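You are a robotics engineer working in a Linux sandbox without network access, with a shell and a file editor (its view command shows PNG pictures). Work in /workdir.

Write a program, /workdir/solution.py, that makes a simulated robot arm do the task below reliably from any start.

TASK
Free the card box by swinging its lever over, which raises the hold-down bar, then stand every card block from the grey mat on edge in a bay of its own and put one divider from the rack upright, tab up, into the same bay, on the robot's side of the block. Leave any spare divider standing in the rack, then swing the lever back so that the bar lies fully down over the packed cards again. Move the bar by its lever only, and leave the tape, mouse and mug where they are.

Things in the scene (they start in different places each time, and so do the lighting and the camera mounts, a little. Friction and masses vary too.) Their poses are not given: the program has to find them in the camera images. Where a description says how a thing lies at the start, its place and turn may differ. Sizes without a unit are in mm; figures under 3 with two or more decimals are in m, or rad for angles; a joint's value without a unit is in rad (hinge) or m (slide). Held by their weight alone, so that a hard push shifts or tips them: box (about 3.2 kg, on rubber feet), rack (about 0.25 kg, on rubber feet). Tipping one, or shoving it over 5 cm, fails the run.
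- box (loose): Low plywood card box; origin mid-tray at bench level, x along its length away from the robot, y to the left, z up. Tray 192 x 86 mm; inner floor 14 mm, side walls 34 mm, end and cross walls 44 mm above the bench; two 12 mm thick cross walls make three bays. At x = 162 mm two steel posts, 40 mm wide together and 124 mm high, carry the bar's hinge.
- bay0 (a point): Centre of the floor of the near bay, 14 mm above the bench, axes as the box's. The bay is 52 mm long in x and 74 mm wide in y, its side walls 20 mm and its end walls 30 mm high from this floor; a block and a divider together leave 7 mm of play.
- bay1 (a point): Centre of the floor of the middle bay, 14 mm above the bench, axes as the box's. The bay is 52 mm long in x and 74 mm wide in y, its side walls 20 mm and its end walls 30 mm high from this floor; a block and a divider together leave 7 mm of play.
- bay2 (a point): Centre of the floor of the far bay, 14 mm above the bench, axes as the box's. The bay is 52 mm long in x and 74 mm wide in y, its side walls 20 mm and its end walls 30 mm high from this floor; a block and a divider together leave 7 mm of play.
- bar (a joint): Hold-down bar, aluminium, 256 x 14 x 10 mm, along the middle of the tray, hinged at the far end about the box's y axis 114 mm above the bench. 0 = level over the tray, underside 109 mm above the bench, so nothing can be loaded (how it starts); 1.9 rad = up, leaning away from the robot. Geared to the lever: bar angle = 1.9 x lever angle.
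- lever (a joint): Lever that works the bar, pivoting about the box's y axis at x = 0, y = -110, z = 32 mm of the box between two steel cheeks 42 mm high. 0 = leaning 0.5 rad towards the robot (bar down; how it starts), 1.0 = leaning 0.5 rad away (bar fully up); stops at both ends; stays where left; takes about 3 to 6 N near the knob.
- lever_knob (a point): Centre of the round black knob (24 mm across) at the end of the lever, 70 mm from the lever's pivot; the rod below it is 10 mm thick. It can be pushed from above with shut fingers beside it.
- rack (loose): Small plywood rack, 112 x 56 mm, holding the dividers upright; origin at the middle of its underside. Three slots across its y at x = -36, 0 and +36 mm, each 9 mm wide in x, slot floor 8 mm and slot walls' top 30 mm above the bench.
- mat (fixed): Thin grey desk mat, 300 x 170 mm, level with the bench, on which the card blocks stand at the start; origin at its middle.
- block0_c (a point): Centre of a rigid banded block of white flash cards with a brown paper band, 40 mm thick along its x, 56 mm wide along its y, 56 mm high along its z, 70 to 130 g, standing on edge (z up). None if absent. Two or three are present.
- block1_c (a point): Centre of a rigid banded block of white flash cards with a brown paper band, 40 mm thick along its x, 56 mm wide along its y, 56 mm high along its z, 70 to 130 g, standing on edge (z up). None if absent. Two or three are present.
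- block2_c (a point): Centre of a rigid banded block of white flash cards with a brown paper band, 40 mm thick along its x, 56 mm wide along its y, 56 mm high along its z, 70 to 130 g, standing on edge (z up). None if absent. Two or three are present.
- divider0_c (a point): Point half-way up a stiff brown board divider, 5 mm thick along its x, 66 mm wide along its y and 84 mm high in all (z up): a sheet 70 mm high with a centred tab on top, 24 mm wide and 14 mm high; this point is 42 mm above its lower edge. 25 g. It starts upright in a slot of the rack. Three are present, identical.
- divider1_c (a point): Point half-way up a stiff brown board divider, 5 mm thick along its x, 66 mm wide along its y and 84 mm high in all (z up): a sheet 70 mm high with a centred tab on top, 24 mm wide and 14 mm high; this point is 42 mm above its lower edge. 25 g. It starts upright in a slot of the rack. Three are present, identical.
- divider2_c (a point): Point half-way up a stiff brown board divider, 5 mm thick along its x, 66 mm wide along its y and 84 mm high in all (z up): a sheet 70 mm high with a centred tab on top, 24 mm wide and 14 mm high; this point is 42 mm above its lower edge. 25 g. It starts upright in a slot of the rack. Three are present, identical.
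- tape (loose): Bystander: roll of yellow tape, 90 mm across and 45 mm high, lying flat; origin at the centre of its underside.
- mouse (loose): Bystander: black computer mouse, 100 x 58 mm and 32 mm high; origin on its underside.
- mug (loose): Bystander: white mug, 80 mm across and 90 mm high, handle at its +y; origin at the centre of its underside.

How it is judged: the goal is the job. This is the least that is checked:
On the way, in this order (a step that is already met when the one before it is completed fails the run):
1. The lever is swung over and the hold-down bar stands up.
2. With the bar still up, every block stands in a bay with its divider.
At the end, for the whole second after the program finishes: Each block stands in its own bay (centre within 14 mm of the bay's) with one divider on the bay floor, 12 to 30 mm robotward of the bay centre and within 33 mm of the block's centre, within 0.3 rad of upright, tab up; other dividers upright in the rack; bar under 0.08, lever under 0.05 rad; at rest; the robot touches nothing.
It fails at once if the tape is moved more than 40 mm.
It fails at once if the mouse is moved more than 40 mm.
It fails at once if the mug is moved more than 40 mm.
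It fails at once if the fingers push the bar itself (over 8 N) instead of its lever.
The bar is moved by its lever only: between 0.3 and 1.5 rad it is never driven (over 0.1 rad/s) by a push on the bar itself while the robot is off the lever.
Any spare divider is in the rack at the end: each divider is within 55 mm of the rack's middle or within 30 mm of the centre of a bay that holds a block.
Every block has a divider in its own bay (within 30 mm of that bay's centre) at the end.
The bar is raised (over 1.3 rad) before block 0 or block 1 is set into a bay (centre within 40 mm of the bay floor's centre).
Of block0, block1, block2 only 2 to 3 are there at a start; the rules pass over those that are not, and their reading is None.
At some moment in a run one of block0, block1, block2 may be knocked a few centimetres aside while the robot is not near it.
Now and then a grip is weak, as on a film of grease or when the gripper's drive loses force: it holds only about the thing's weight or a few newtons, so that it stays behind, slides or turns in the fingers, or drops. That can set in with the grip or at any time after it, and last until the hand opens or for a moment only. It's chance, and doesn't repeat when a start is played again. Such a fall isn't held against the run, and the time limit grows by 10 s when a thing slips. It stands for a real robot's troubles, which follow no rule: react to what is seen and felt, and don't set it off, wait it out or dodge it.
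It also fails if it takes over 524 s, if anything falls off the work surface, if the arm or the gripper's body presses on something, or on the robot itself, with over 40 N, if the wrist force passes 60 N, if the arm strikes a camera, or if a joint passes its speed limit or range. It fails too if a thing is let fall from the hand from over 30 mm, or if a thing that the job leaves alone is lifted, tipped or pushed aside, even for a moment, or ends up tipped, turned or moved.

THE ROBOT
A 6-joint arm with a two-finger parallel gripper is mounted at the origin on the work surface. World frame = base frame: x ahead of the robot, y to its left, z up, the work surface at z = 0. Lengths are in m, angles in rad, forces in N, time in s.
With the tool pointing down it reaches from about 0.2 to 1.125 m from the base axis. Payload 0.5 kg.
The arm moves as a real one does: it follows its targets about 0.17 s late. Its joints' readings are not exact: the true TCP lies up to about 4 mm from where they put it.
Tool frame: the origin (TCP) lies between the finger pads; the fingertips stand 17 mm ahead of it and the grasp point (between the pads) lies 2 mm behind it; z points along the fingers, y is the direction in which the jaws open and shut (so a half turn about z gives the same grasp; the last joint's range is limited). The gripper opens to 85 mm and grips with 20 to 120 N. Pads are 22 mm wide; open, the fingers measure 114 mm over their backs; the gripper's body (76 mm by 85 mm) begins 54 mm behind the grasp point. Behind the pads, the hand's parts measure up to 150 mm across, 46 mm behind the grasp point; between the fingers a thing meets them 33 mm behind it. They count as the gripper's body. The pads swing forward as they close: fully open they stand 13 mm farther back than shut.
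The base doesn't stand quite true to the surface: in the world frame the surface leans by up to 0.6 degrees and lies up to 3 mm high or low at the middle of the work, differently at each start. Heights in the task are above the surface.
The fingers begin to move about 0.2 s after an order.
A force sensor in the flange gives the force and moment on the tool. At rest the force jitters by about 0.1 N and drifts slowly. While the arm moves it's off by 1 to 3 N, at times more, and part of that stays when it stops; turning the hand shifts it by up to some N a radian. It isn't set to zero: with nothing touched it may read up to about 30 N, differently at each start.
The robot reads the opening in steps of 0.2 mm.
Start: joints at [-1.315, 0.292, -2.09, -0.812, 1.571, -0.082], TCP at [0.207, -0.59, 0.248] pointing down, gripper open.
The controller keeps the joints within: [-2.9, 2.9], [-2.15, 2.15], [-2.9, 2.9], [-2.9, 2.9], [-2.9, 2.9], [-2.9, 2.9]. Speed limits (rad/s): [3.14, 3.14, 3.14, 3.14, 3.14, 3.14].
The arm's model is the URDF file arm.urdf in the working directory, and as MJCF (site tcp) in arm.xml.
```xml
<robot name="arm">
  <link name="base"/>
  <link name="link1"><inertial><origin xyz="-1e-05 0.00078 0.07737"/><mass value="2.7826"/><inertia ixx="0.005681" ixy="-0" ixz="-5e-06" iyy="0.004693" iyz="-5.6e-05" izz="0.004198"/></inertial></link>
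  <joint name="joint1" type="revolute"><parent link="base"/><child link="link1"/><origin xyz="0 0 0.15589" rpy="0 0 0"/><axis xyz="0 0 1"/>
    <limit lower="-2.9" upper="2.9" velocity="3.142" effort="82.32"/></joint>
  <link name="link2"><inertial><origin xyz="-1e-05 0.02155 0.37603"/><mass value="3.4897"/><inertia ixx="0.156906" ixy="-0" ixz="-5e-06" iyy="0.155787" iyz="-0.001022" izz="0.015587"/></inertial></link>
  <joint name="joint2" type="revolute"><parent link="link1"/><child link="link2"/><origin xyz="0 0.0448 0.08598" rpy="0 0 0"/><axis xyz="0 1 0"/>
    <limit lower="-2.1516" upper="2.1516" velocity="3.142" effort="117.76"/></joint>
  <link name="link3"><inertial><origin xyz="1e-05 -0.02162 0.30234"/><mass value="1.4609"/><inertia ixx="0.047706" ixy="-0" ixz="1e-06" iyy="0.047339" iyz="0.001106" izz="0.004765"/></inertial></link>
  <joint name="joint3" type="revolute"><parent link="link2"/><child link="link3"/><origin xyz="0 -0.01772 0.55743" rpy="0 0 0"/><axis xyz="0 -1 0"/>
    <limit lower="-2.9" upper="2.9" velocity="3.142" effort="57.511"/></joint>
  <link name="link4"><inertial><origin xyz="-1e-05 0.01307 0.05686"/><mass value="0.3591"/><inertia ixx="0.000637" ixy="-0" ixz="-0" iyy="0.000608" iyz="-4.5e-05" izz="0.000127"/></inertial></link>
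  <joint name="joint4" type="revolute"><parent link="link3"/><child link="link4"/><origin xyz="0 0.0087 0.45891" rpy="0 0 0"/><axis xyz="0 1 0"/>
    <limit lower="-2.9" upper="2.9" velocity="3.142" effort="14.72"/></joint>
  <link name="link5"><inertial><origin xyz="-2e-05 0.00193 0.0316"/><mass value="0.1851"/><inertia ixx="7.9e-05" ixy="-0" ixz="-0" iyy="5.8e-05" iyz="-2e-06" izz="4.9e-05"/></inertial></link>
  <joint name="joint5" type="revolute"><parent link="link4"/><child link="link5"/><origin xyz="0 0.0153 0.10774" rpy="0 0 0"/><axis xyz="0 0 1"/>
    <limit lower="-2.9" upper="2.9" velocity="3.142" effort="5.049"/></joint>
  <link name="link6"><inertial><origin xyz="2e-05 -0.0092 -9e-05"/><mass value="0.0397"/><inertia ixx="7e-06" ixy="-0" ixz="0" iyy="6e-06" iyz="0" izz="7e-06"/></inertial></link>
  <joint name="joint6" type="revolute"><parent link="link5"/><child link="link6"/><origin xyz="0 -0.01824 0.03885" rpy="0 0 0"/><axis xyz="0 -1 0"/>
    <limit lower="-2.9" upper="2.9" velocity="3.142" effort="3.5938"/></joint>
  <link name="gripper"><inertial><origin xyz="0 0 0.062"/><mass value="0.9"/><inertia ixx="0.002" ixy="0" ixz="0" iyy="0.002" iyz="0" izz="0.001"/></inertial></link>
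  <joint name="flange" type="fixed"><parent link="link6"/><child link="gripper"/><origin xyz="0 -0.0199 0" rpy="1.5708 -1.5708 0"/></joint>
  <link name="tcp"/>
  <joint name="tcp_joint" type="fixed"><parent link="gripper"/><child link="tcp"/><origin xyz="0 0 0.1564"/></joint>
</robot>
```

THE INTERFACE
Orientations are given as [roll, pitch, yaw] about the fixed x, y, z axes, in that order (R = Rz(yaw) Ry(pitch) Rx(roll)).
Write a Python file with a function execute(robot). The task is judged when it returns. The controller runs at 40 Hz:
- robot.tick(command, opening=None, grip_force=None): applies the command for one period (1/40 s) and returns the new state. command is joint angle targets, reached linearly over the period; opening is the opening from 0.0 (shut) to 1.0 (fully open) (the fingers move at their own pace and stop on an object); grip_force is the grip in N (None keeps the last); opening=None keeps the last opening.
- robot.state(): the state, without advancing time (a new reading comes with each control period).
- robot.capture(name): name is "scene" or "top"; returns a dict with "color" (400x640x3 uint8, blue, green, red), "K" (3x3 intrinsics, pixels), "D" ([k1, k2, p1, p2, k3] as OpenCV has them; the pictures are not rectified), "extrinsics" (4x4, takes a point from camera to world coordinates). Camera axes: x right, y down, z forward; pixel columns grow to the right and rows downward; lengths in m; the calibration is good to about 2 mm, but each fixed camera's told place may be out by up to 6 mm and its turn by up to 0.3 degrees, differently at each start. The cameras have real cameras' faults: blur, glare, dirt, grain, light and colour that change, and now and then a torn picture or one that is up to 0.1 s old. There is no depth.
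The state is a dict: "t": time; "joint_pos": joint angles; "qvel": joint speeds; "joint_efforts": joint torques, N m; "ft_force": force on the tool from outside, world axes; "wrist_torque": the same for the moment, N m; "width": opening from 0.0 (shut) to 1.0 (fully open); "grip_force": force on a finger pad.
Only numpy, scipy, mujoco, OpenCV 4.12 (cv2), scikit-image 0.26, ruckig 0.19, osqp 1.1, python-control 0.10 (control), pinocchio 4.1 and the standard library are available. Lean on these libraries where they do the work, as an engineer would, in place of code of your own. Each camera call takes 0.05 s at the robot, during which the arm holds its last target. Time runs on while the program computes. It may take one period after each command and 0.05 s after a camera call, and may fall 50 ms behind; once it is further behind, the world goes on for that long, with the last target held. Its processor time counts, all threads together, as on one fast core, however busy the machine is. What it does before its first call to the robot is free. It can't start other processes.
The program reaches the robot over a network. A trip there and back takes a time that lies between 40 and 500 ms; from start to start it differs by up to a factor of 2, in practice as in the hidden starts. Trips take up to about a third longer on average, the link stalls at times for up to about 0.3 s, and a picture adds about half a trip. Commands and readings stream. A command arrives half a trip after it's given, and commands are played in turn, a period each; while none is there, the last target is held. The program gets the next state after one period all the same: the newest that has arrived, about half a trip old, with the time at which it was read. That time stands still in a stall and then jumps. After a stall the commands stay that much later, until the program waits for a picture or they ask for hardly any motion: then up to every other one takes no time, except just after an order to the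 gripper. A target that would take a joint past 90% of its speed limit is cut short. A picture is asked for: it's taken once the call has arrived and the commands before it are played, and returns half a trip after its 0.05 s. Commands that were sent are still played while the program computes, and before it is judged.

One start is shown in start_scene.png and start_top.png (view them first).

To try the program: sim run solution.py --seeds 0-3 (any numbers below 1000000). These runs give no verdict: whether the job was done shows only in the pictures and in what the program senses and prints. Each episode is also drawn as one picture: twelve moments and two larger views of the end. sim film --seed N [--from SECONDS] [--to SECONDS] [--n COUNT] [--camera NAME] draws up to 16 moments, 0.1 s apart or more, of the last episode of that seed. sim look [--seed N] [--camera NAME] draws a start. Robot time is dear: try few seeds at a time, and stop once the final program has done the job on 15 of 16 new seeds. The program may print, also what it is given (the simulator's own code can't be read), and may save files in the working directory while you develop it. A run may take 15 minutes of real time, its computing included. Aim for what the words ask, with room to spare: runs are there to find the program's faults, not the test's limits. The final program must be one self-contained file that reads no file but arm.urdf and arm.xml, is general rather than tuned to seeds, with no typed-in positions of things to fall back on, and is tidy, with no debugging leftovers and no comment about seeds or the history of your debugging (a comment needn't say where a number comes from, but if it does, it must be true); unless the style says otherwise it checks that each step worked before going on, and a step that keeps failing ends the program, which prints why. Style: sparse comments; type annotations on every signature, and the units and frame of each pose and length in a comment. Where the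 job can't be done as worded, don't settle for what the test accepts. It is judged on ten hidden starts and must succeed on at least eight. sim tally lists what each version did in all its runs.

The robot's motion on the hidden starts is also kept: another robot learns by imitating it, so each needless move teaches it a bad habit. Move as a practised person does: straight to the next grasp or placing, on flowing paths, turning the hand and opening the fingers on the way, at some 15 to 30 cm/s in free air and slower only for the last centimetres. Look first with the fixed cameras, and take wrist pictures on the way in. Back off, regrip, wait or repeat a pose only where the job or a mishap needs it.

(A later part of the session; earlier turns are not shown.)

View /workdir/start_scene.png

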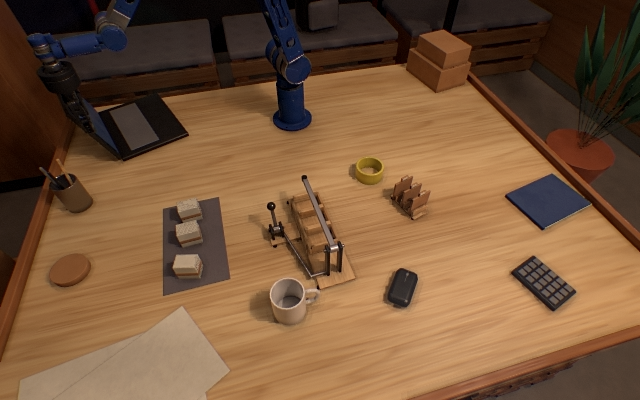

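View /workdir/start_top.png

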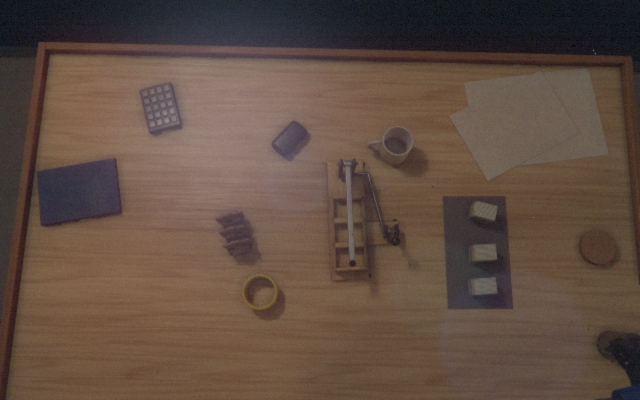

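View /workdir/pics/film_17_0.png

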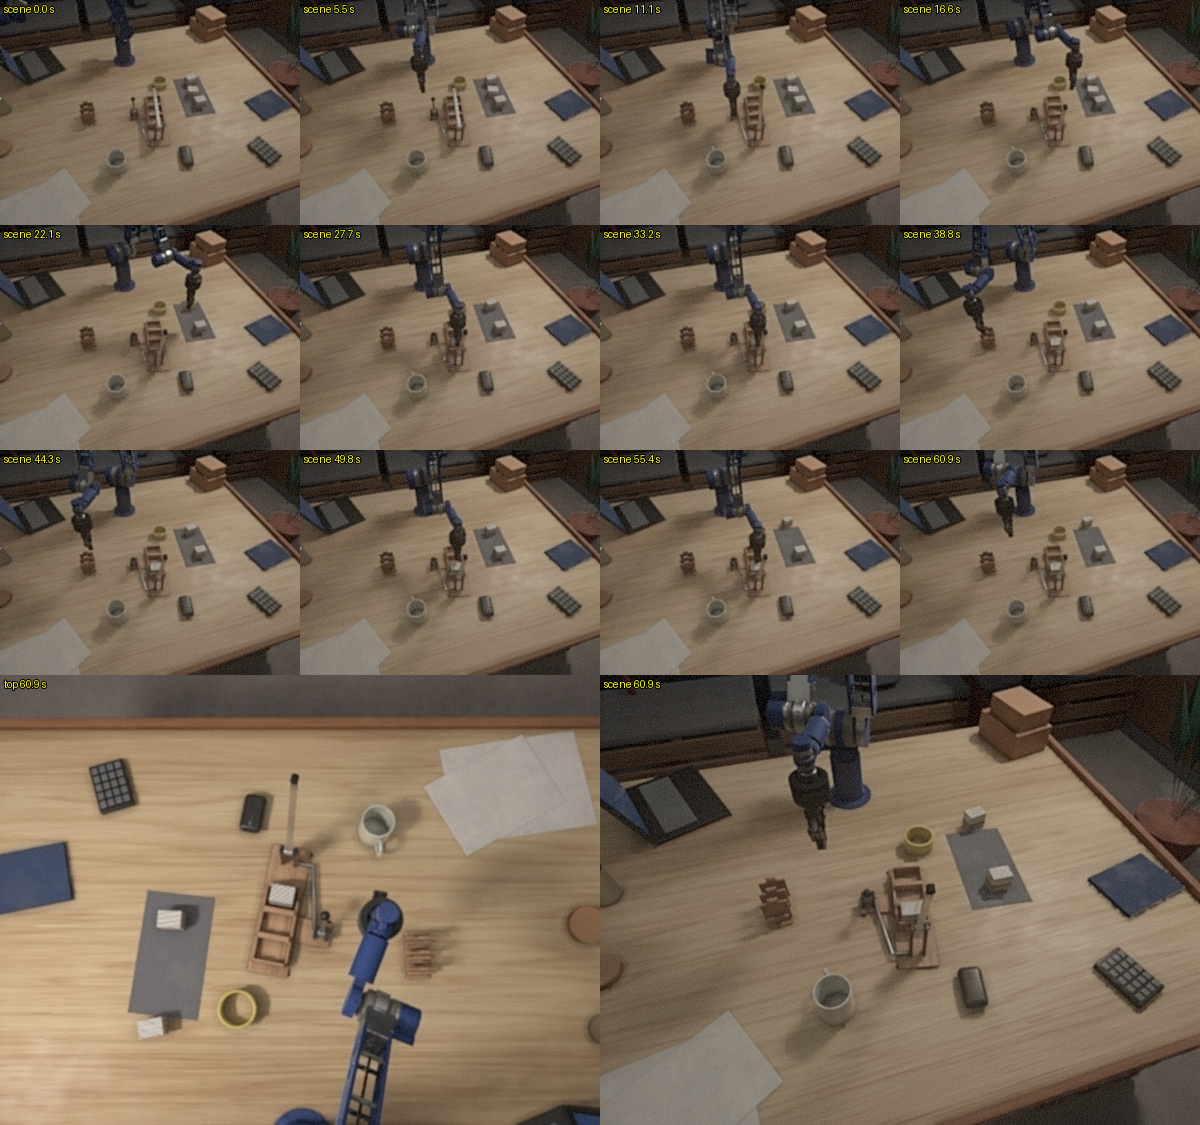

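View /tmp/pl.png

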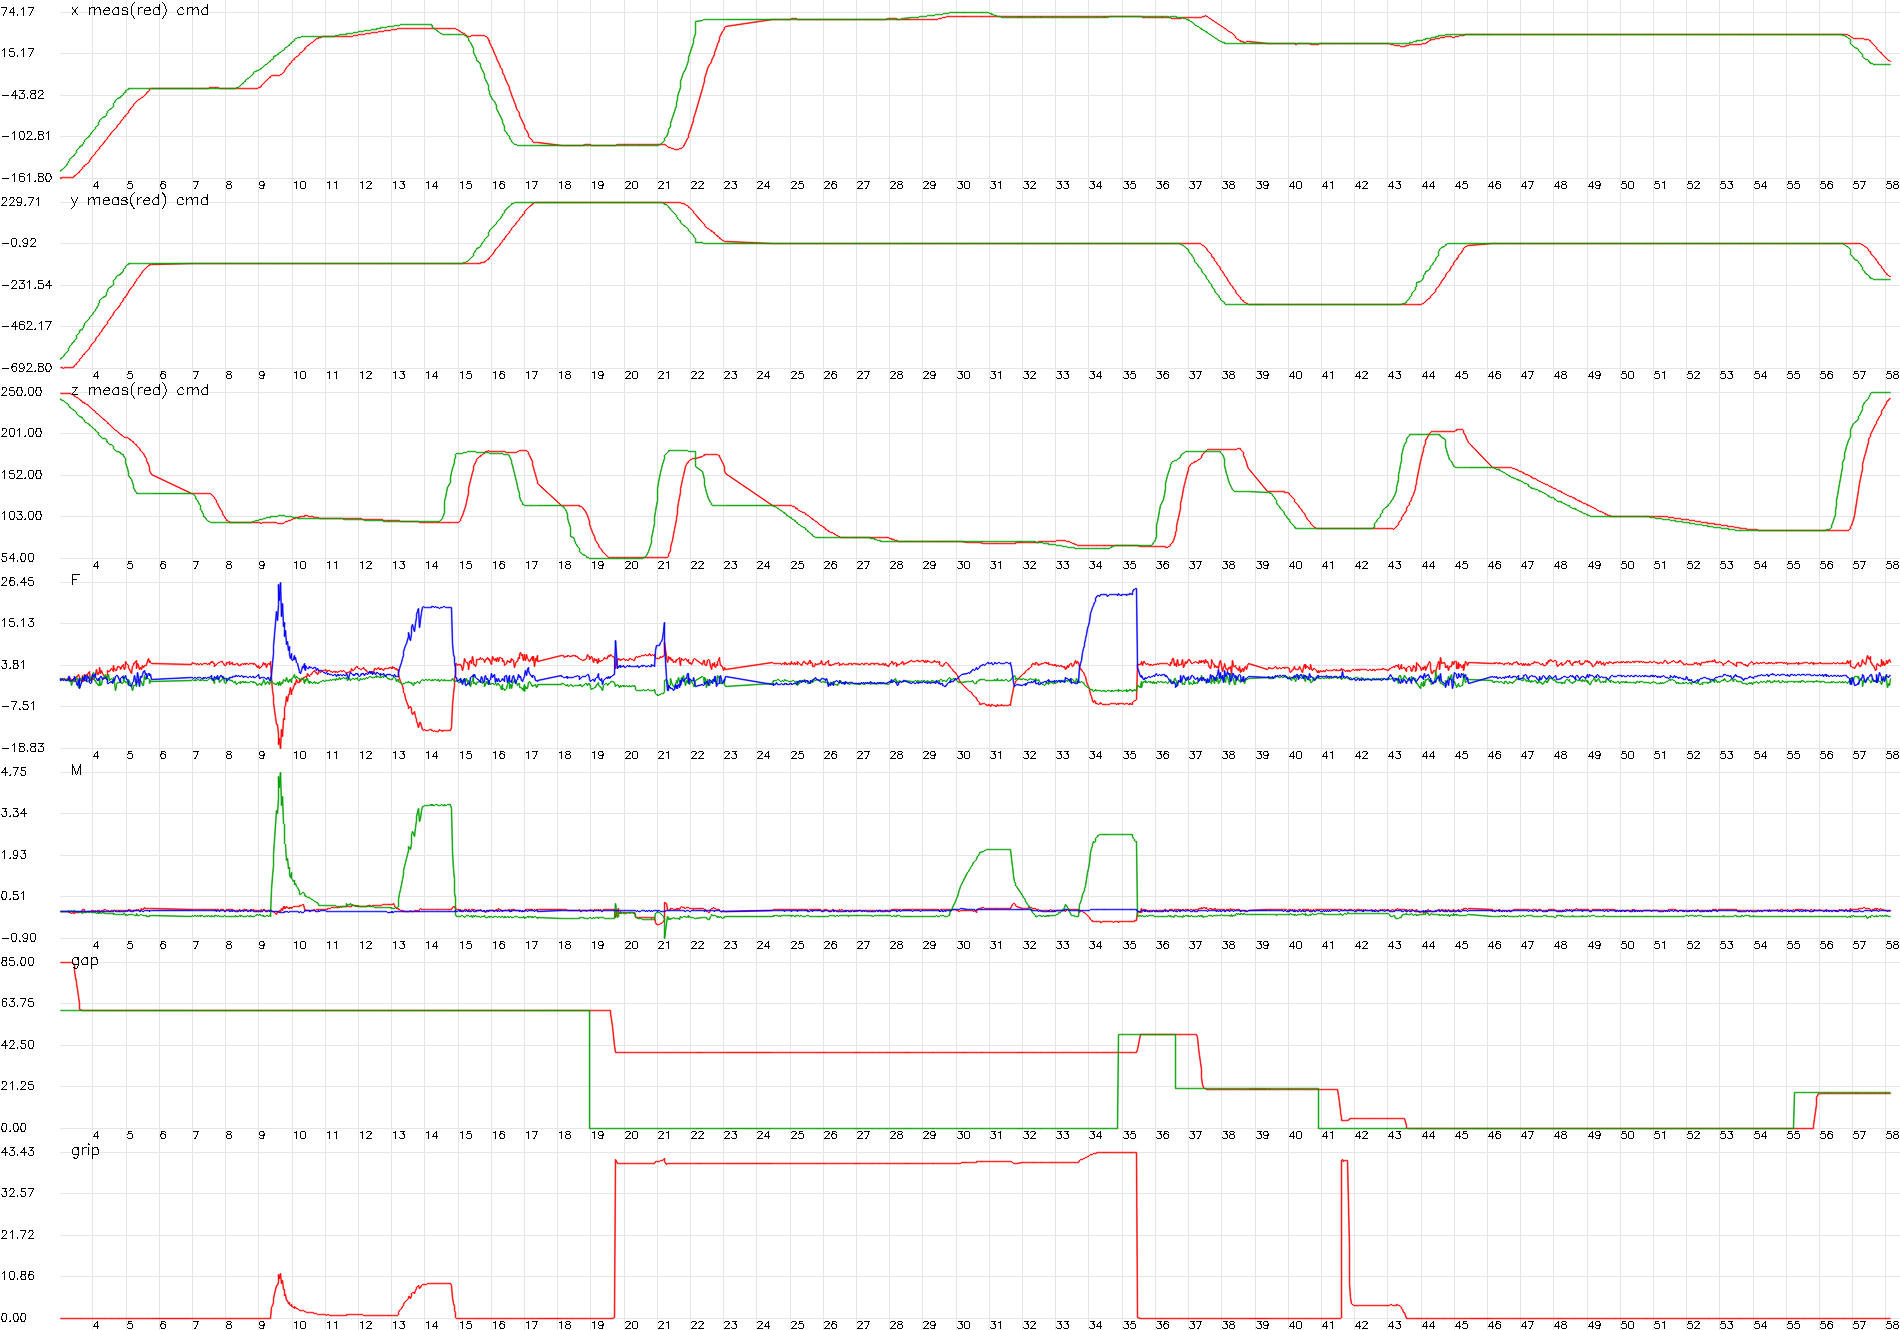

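```bash
cd /workdir/dev; cat > t5.py <<'E'
from common import *
from vis import *
T,C,D=pickle.load(open('data/r_a3eff1.pkl','rb'))
ims=[]
for (k,n,c),h in zip(C[2:],D['hands']):
    v=View(c,D['cams'][n=='top'])
    ims.append(crop(c,v,[([cuboid((-30,30),(-11,11),(-17,-16.9))],h)],apply(h,[0,0,0]),60,5))
sheet(ims,3)
E
python t5.py
```

View /tmp/m.png

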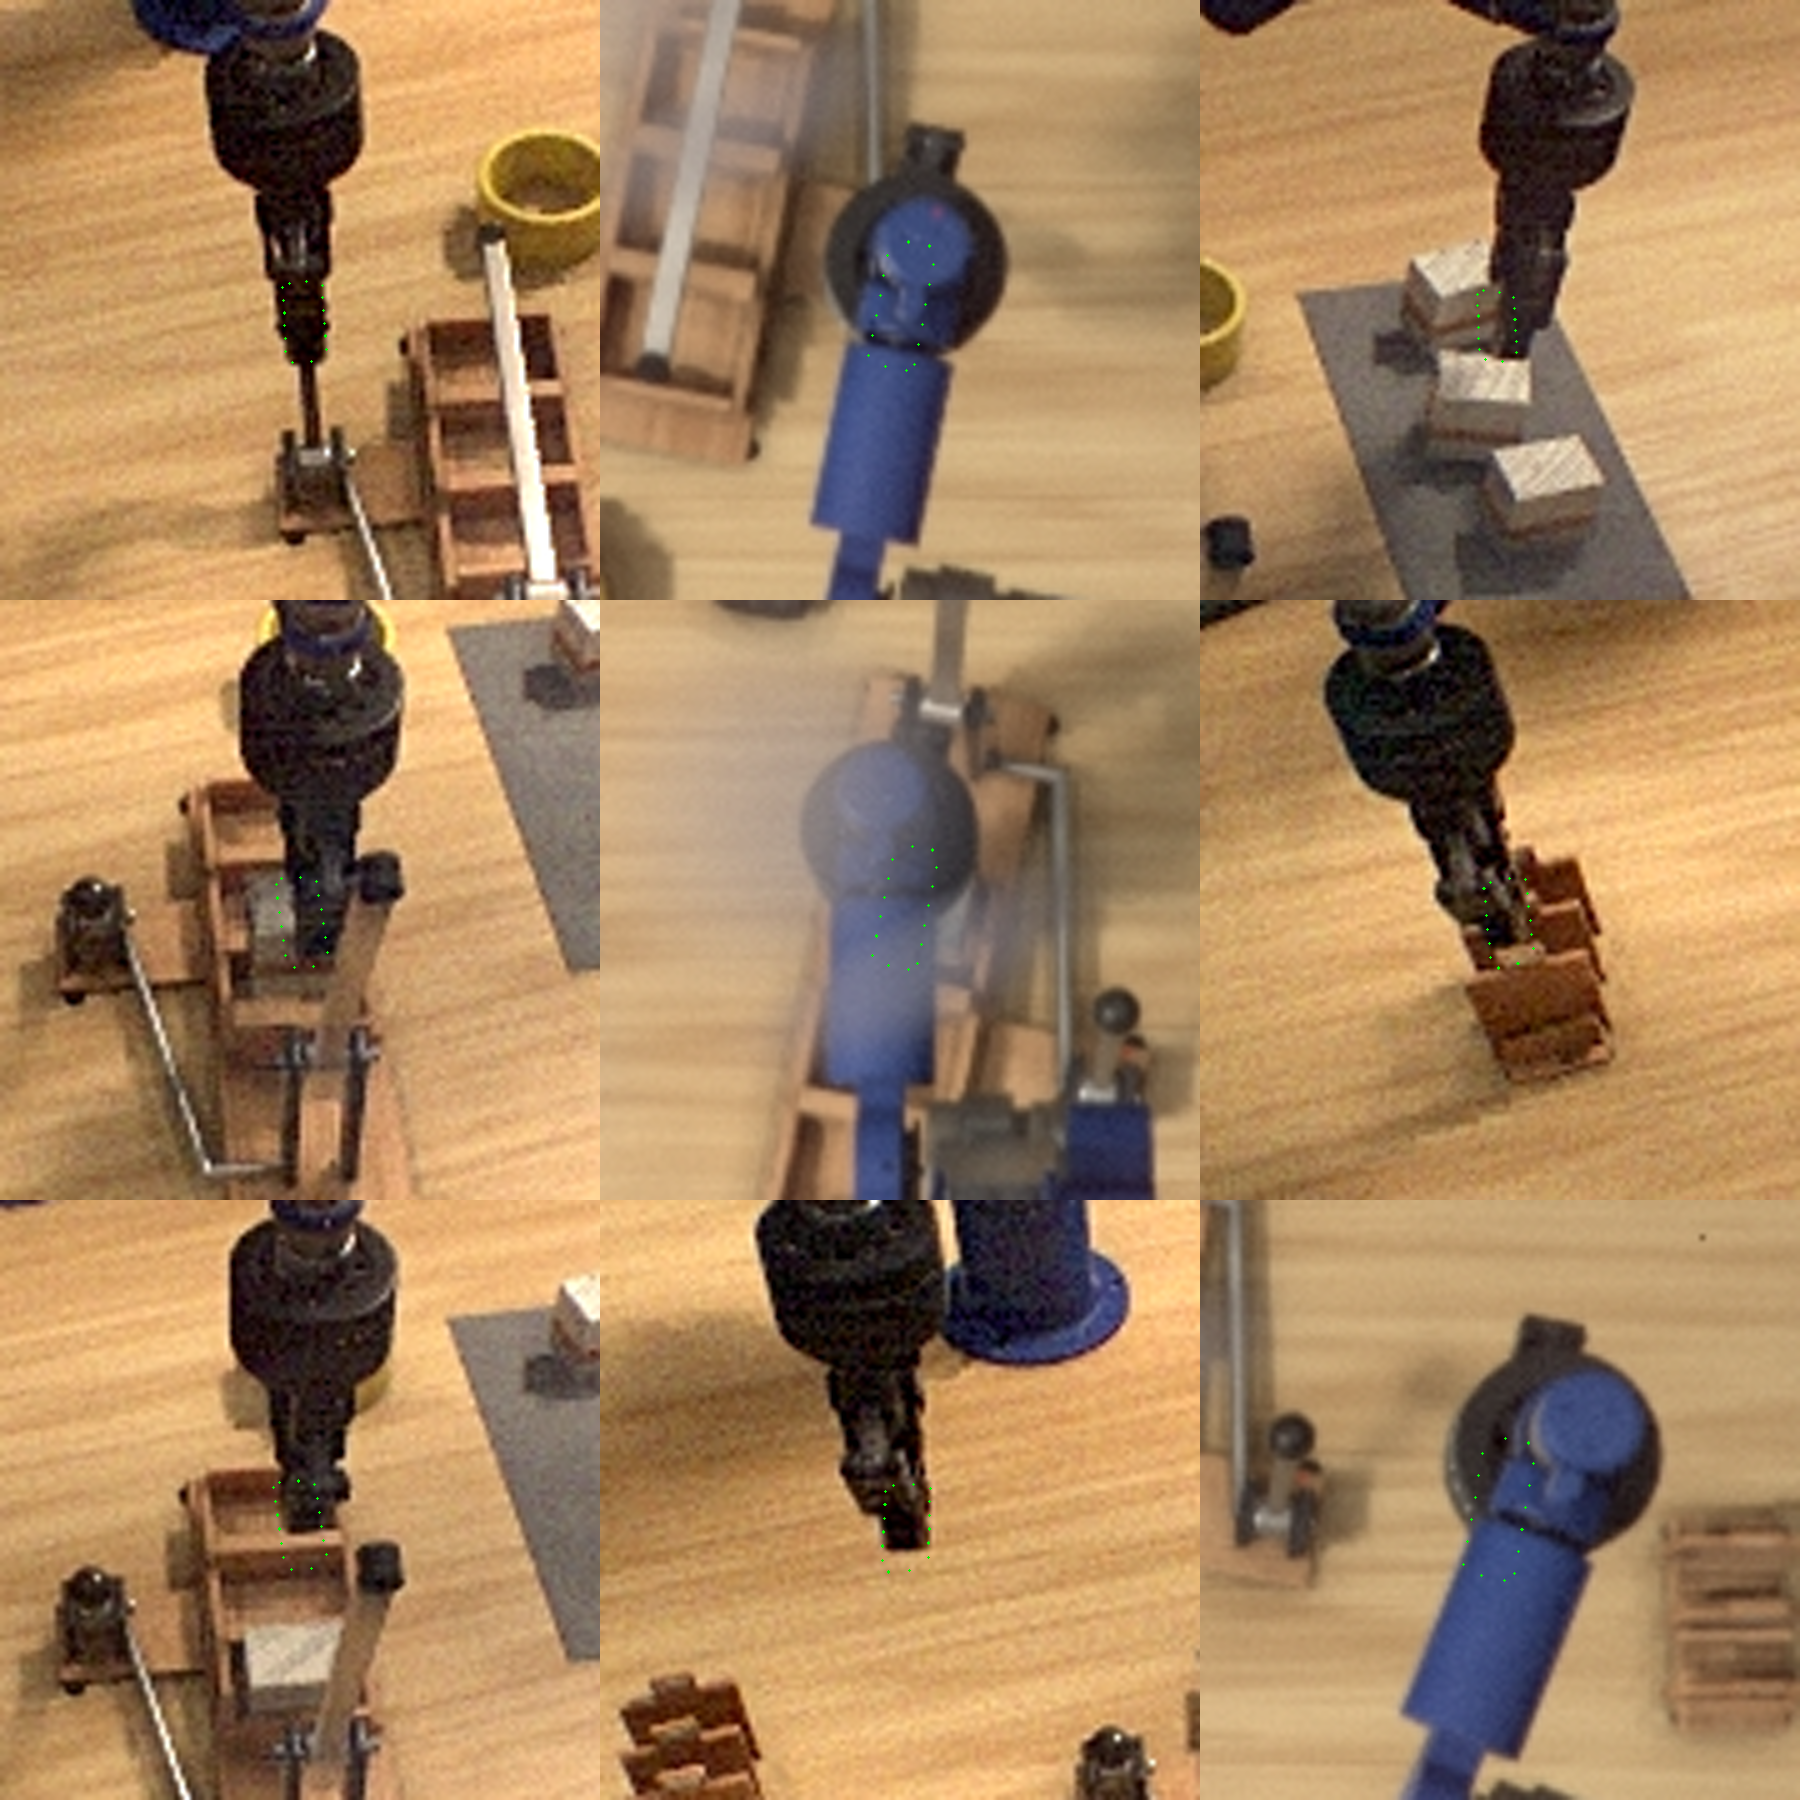

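```bash
cd /workdir/dev; cat > t6.py <<'E'
from common import *
from vis import *
T,C,D=pickle.load(open('data/r_a3eff1.pkl','rb'))
ims=[]
for j in (0,7,2,1,8):
    (k,n,c),h=C[2+j],D['hands'][j]
    v=View(c,D['cams'][n=='top'])
    if n=='scene':
        e=v.eye-h[:3,3]; fr=pose(h[:3,3],np.arctan2(e[1],e[0]))
        z,y=np.meshgrid(np.arange(220,-70,-.3)*MM,np.arange(-55,55,.3)*MM,indexing='ij'); P=apply(fr,np.stack([0*y,y,z],-1))
        print(np.degrees(np.arctan2(e[2]-.1,np.hypot(*e[:2]))),np.degrees(heading(fr)-heading(h)),T[k-1][1]*85)
    else:
        z,y=np.meshgrid(np.arange(220,-70,-.3)*MM,np.arange(-55,55,.3)*MM,indexing='ij'); P=apply(h,np.stack([z-.1,-y,0*z+.135],-1))
    im=cv2.remap(c['color'],v.project(P).astype(np.float32),None,cv2.INTER_CUBIC)
    im=(255*(im/255.)**.5).astype(np.uint8)
    for a in range(-60,220,20): cv2.line(im,(0,int((220-a)/.3)),(400,int((220-a)/.3)),(0,200,0)); cv2.putText(im,str(a),(0,int((220-a)/.3)),0,.4,(0,0,0))
    for a in (-40,0,40): cv2.line(im,(int((55+a)/.3),0),(int((55+a)/.3),1000),(0,200,0))
    ims.append(im)
sheet(ims,5)
E
python t6.py
```

View /tmp/m.png

```text
42.0201468826089 1.6345000341415288 59.99999999999999
36.96336359358428 9.603466829249331 17.999999999999996
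37.22254865651025 -10.828829868017202 59.99999999999999
```

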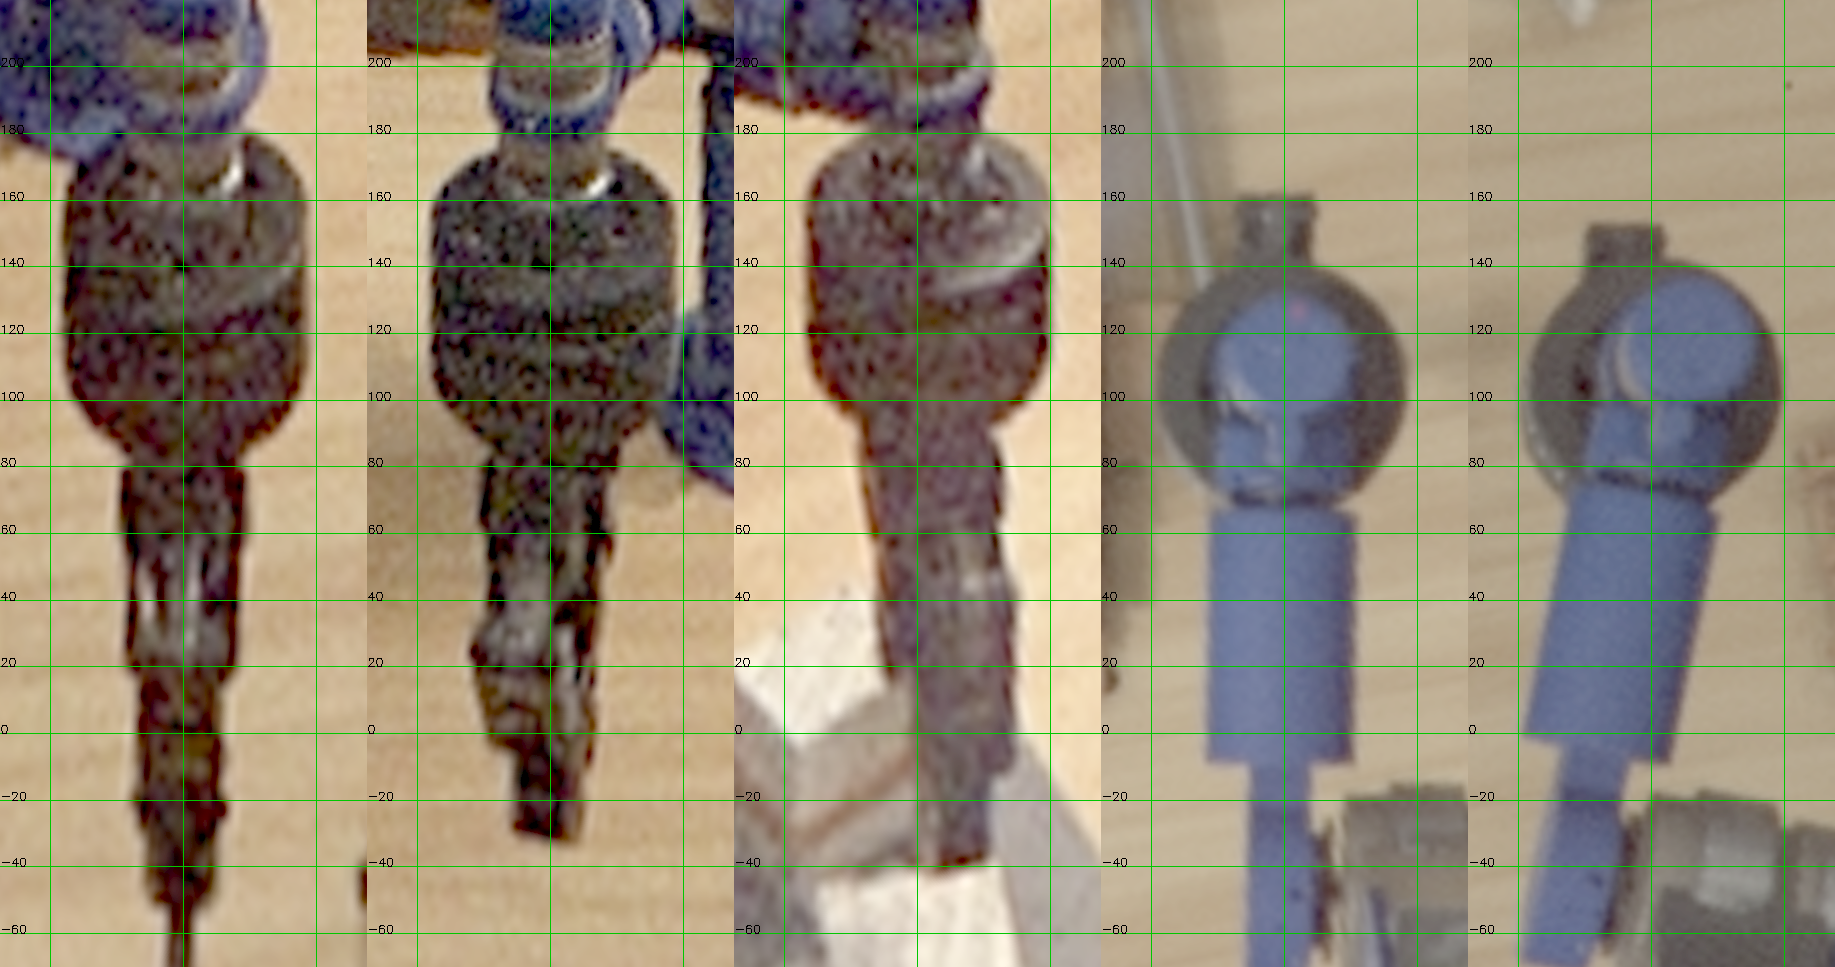

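```bash
cd /workdir/dev; cat > t7.py <<'E'
from pl import *
from p import *
import matplotlib; matplotlib.use('Agg'); import matplotlib.pyplot as plt
T,C,D=pickle.load(open('dev/data/r_a3eff1.pkl','rb'))
class R:
    def state(s): return T[0][2]
a=Arm(R()); a.bench=D['W']
fig,ax=plt.subplots(4,4,figsize=(19,13))
for j,(t0,t1) in enumerate([(14.3,17.2),(18,23),(35.8,41),(42.3,45.5)]):
    S=[x for x in T if t0<x[2]['t']<t1]; t=np.array([x[2]['t'] for x in S])
    P=np.array([local(D['B'],a.forward(x[2]['joint_pos'])[:3,3]) for x in S])*1e3; Q=np.array([local(D['B'],a.forward(x[0])[:3,3]) for x in S])*1e3
    for i in (0,1): ax[i,j].plot(P[:,i],P[:,2],'r.-',Q[:,i],Q[:,2],'g.-'); ax[i,j].grid()
    q=np.array([x[2]['joint_pos'] for x in S]); c=np.array([x[0] for x in S])
    ax[2,j].plot(t,np.array([x[2]['qvel'] for x in S])[:,:4]); ax[2,j].set_prop_cycle(None); ax[2,j].plot(t[1:],np.diff(c,axis=0)[:,:4]*40,'--')
    ax[3,j].plot(t,np.array([x[2]['ft_force'] for x in S]))
plt.tight_layout(); plt.savefig('/tmp/pl.png')
E
python t7.py
```

View /tmp/pl.png

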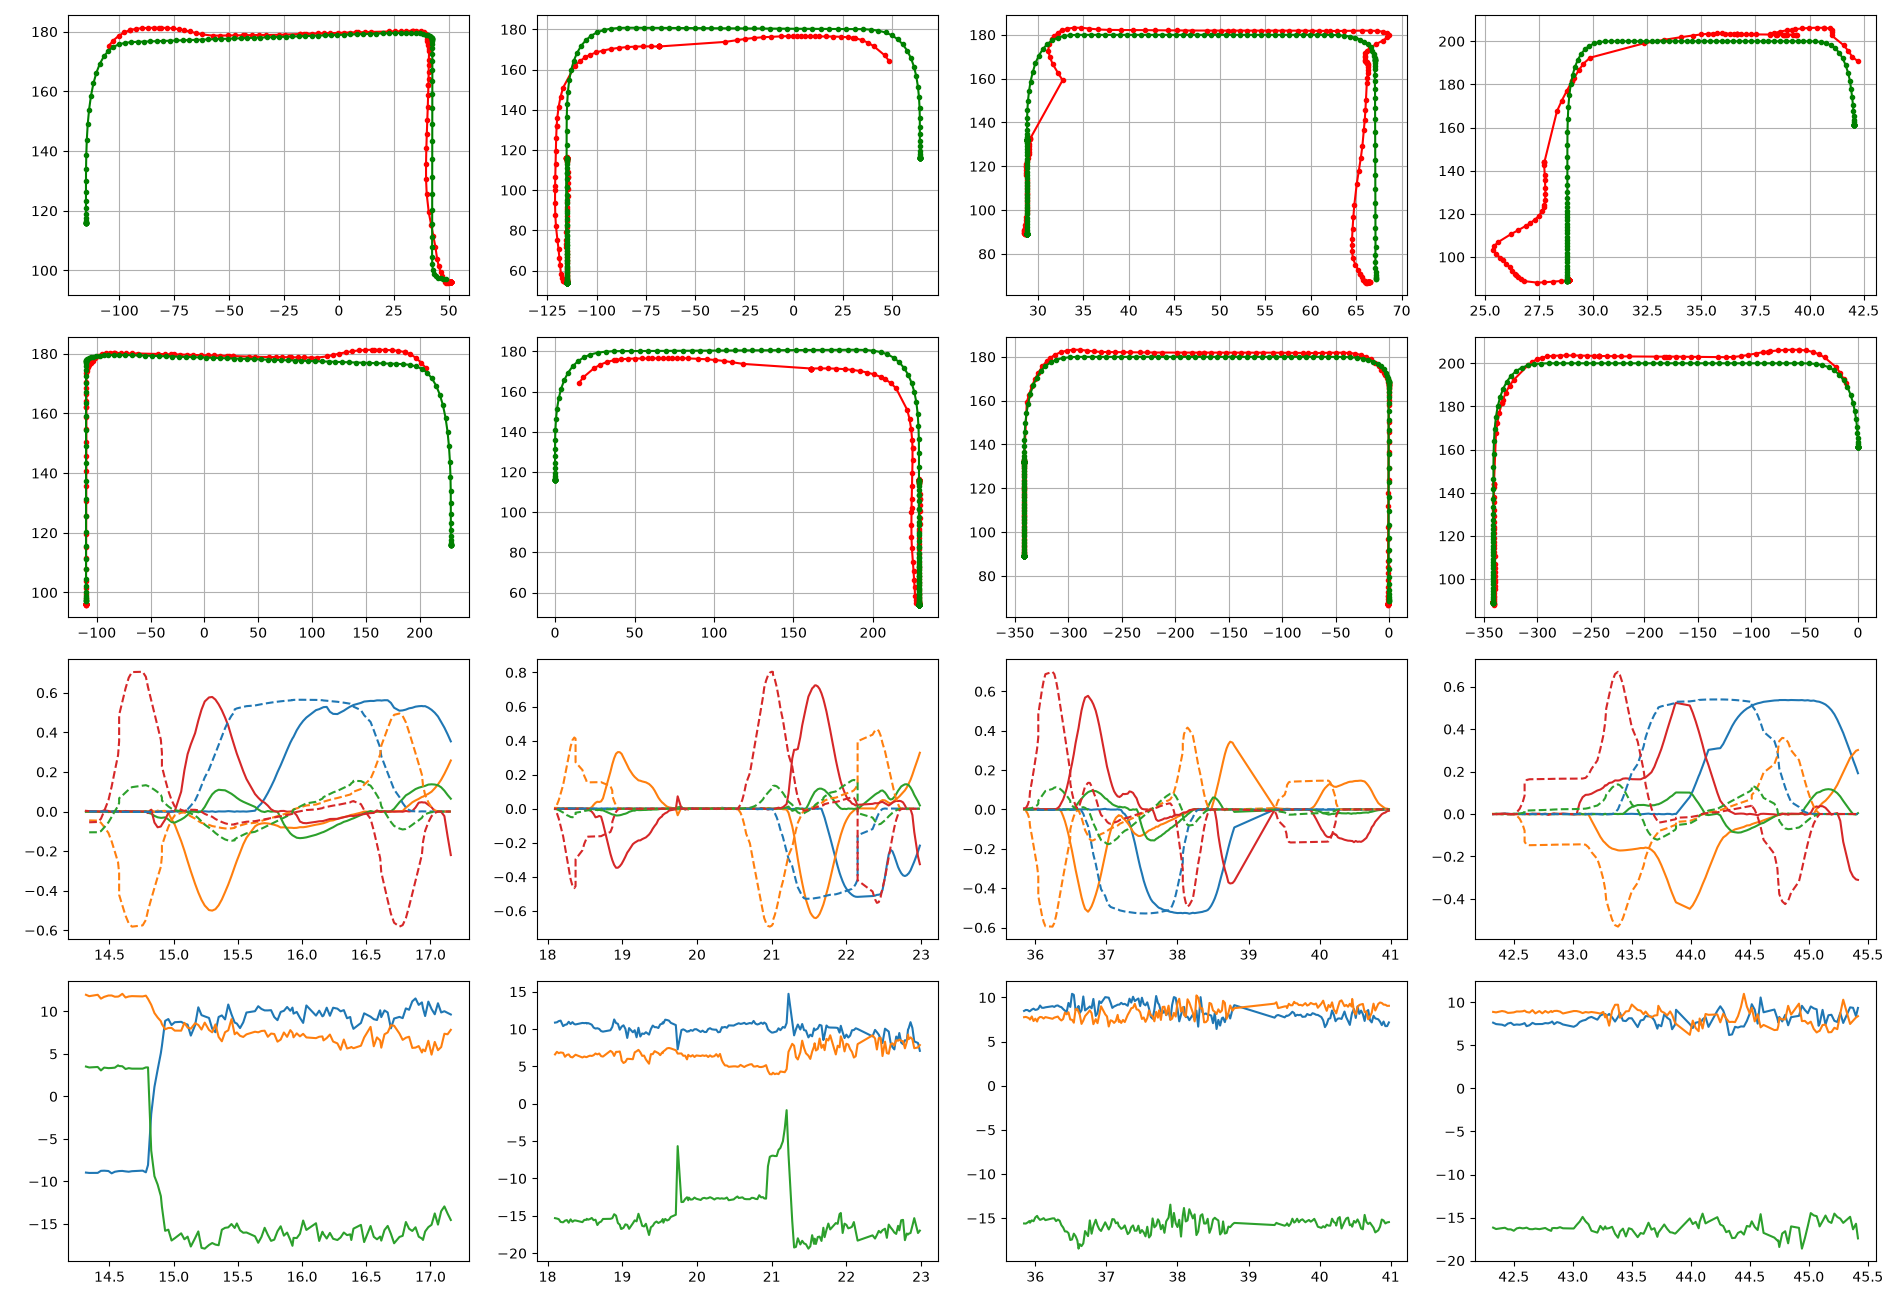

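```bash
cd /workdir/dev; cat > t8.py <<'E'
from pl import *
import matplotlib; matplotlib.use('Agg'); import matplotlib.pyplot as plt
from scipy.interpolate import interp1d
T,C,D=pickle.load(open('dev/data/r_a3eff1.pkl','rb'))
fig,ax=plt.subplots(4,4,figsize=(19,13))
for j,(t0,t1) in enumerate([(18.1,20),(20.3,23),(35.8,38.8),(42.3,45.4)]):
    S=[x for x in T if t0<x[2]['t']<t1]; t=np.array([x[2]['t'] for x in S])
    q=np.array([x[2]['joint_pos'] for x in S]); c=np.array([x[0] for x in S]); e=np.array([x[2]['joint_efforts'] for x in S])
    # use joint 4 as clock: command whose q4 matches the reading, about 0.6 s earlier
    tc=t[0]+np.arange(len(t))/40+np.median(t-t[0]-np.arange(len(t))/40)
    for d in (0.6,):
        ci=interp1d(tc+d,c,axis=0,bounds_error=False,fill_value=(c[0],c[-1]))(t)
        ax[0,j].plot(t,(ci-q)[:,:5]*1e3); ax[0,j].grid()
    ax[1,j].plot(t,np.array([x[2]['qvel'] for x in S])[:,:5]); ax[1,j].grid()
    ax[2,j].plot(t,(e-e[0])[:,:5]); ax[2,j].grid()
    ax[3,j].plot(t,t-np.arange(len(t))/40)
plt.tight_layout(); plt.savefig('/tmp/pl.png')
E
python t8.py
```

View /tmp/pl.png

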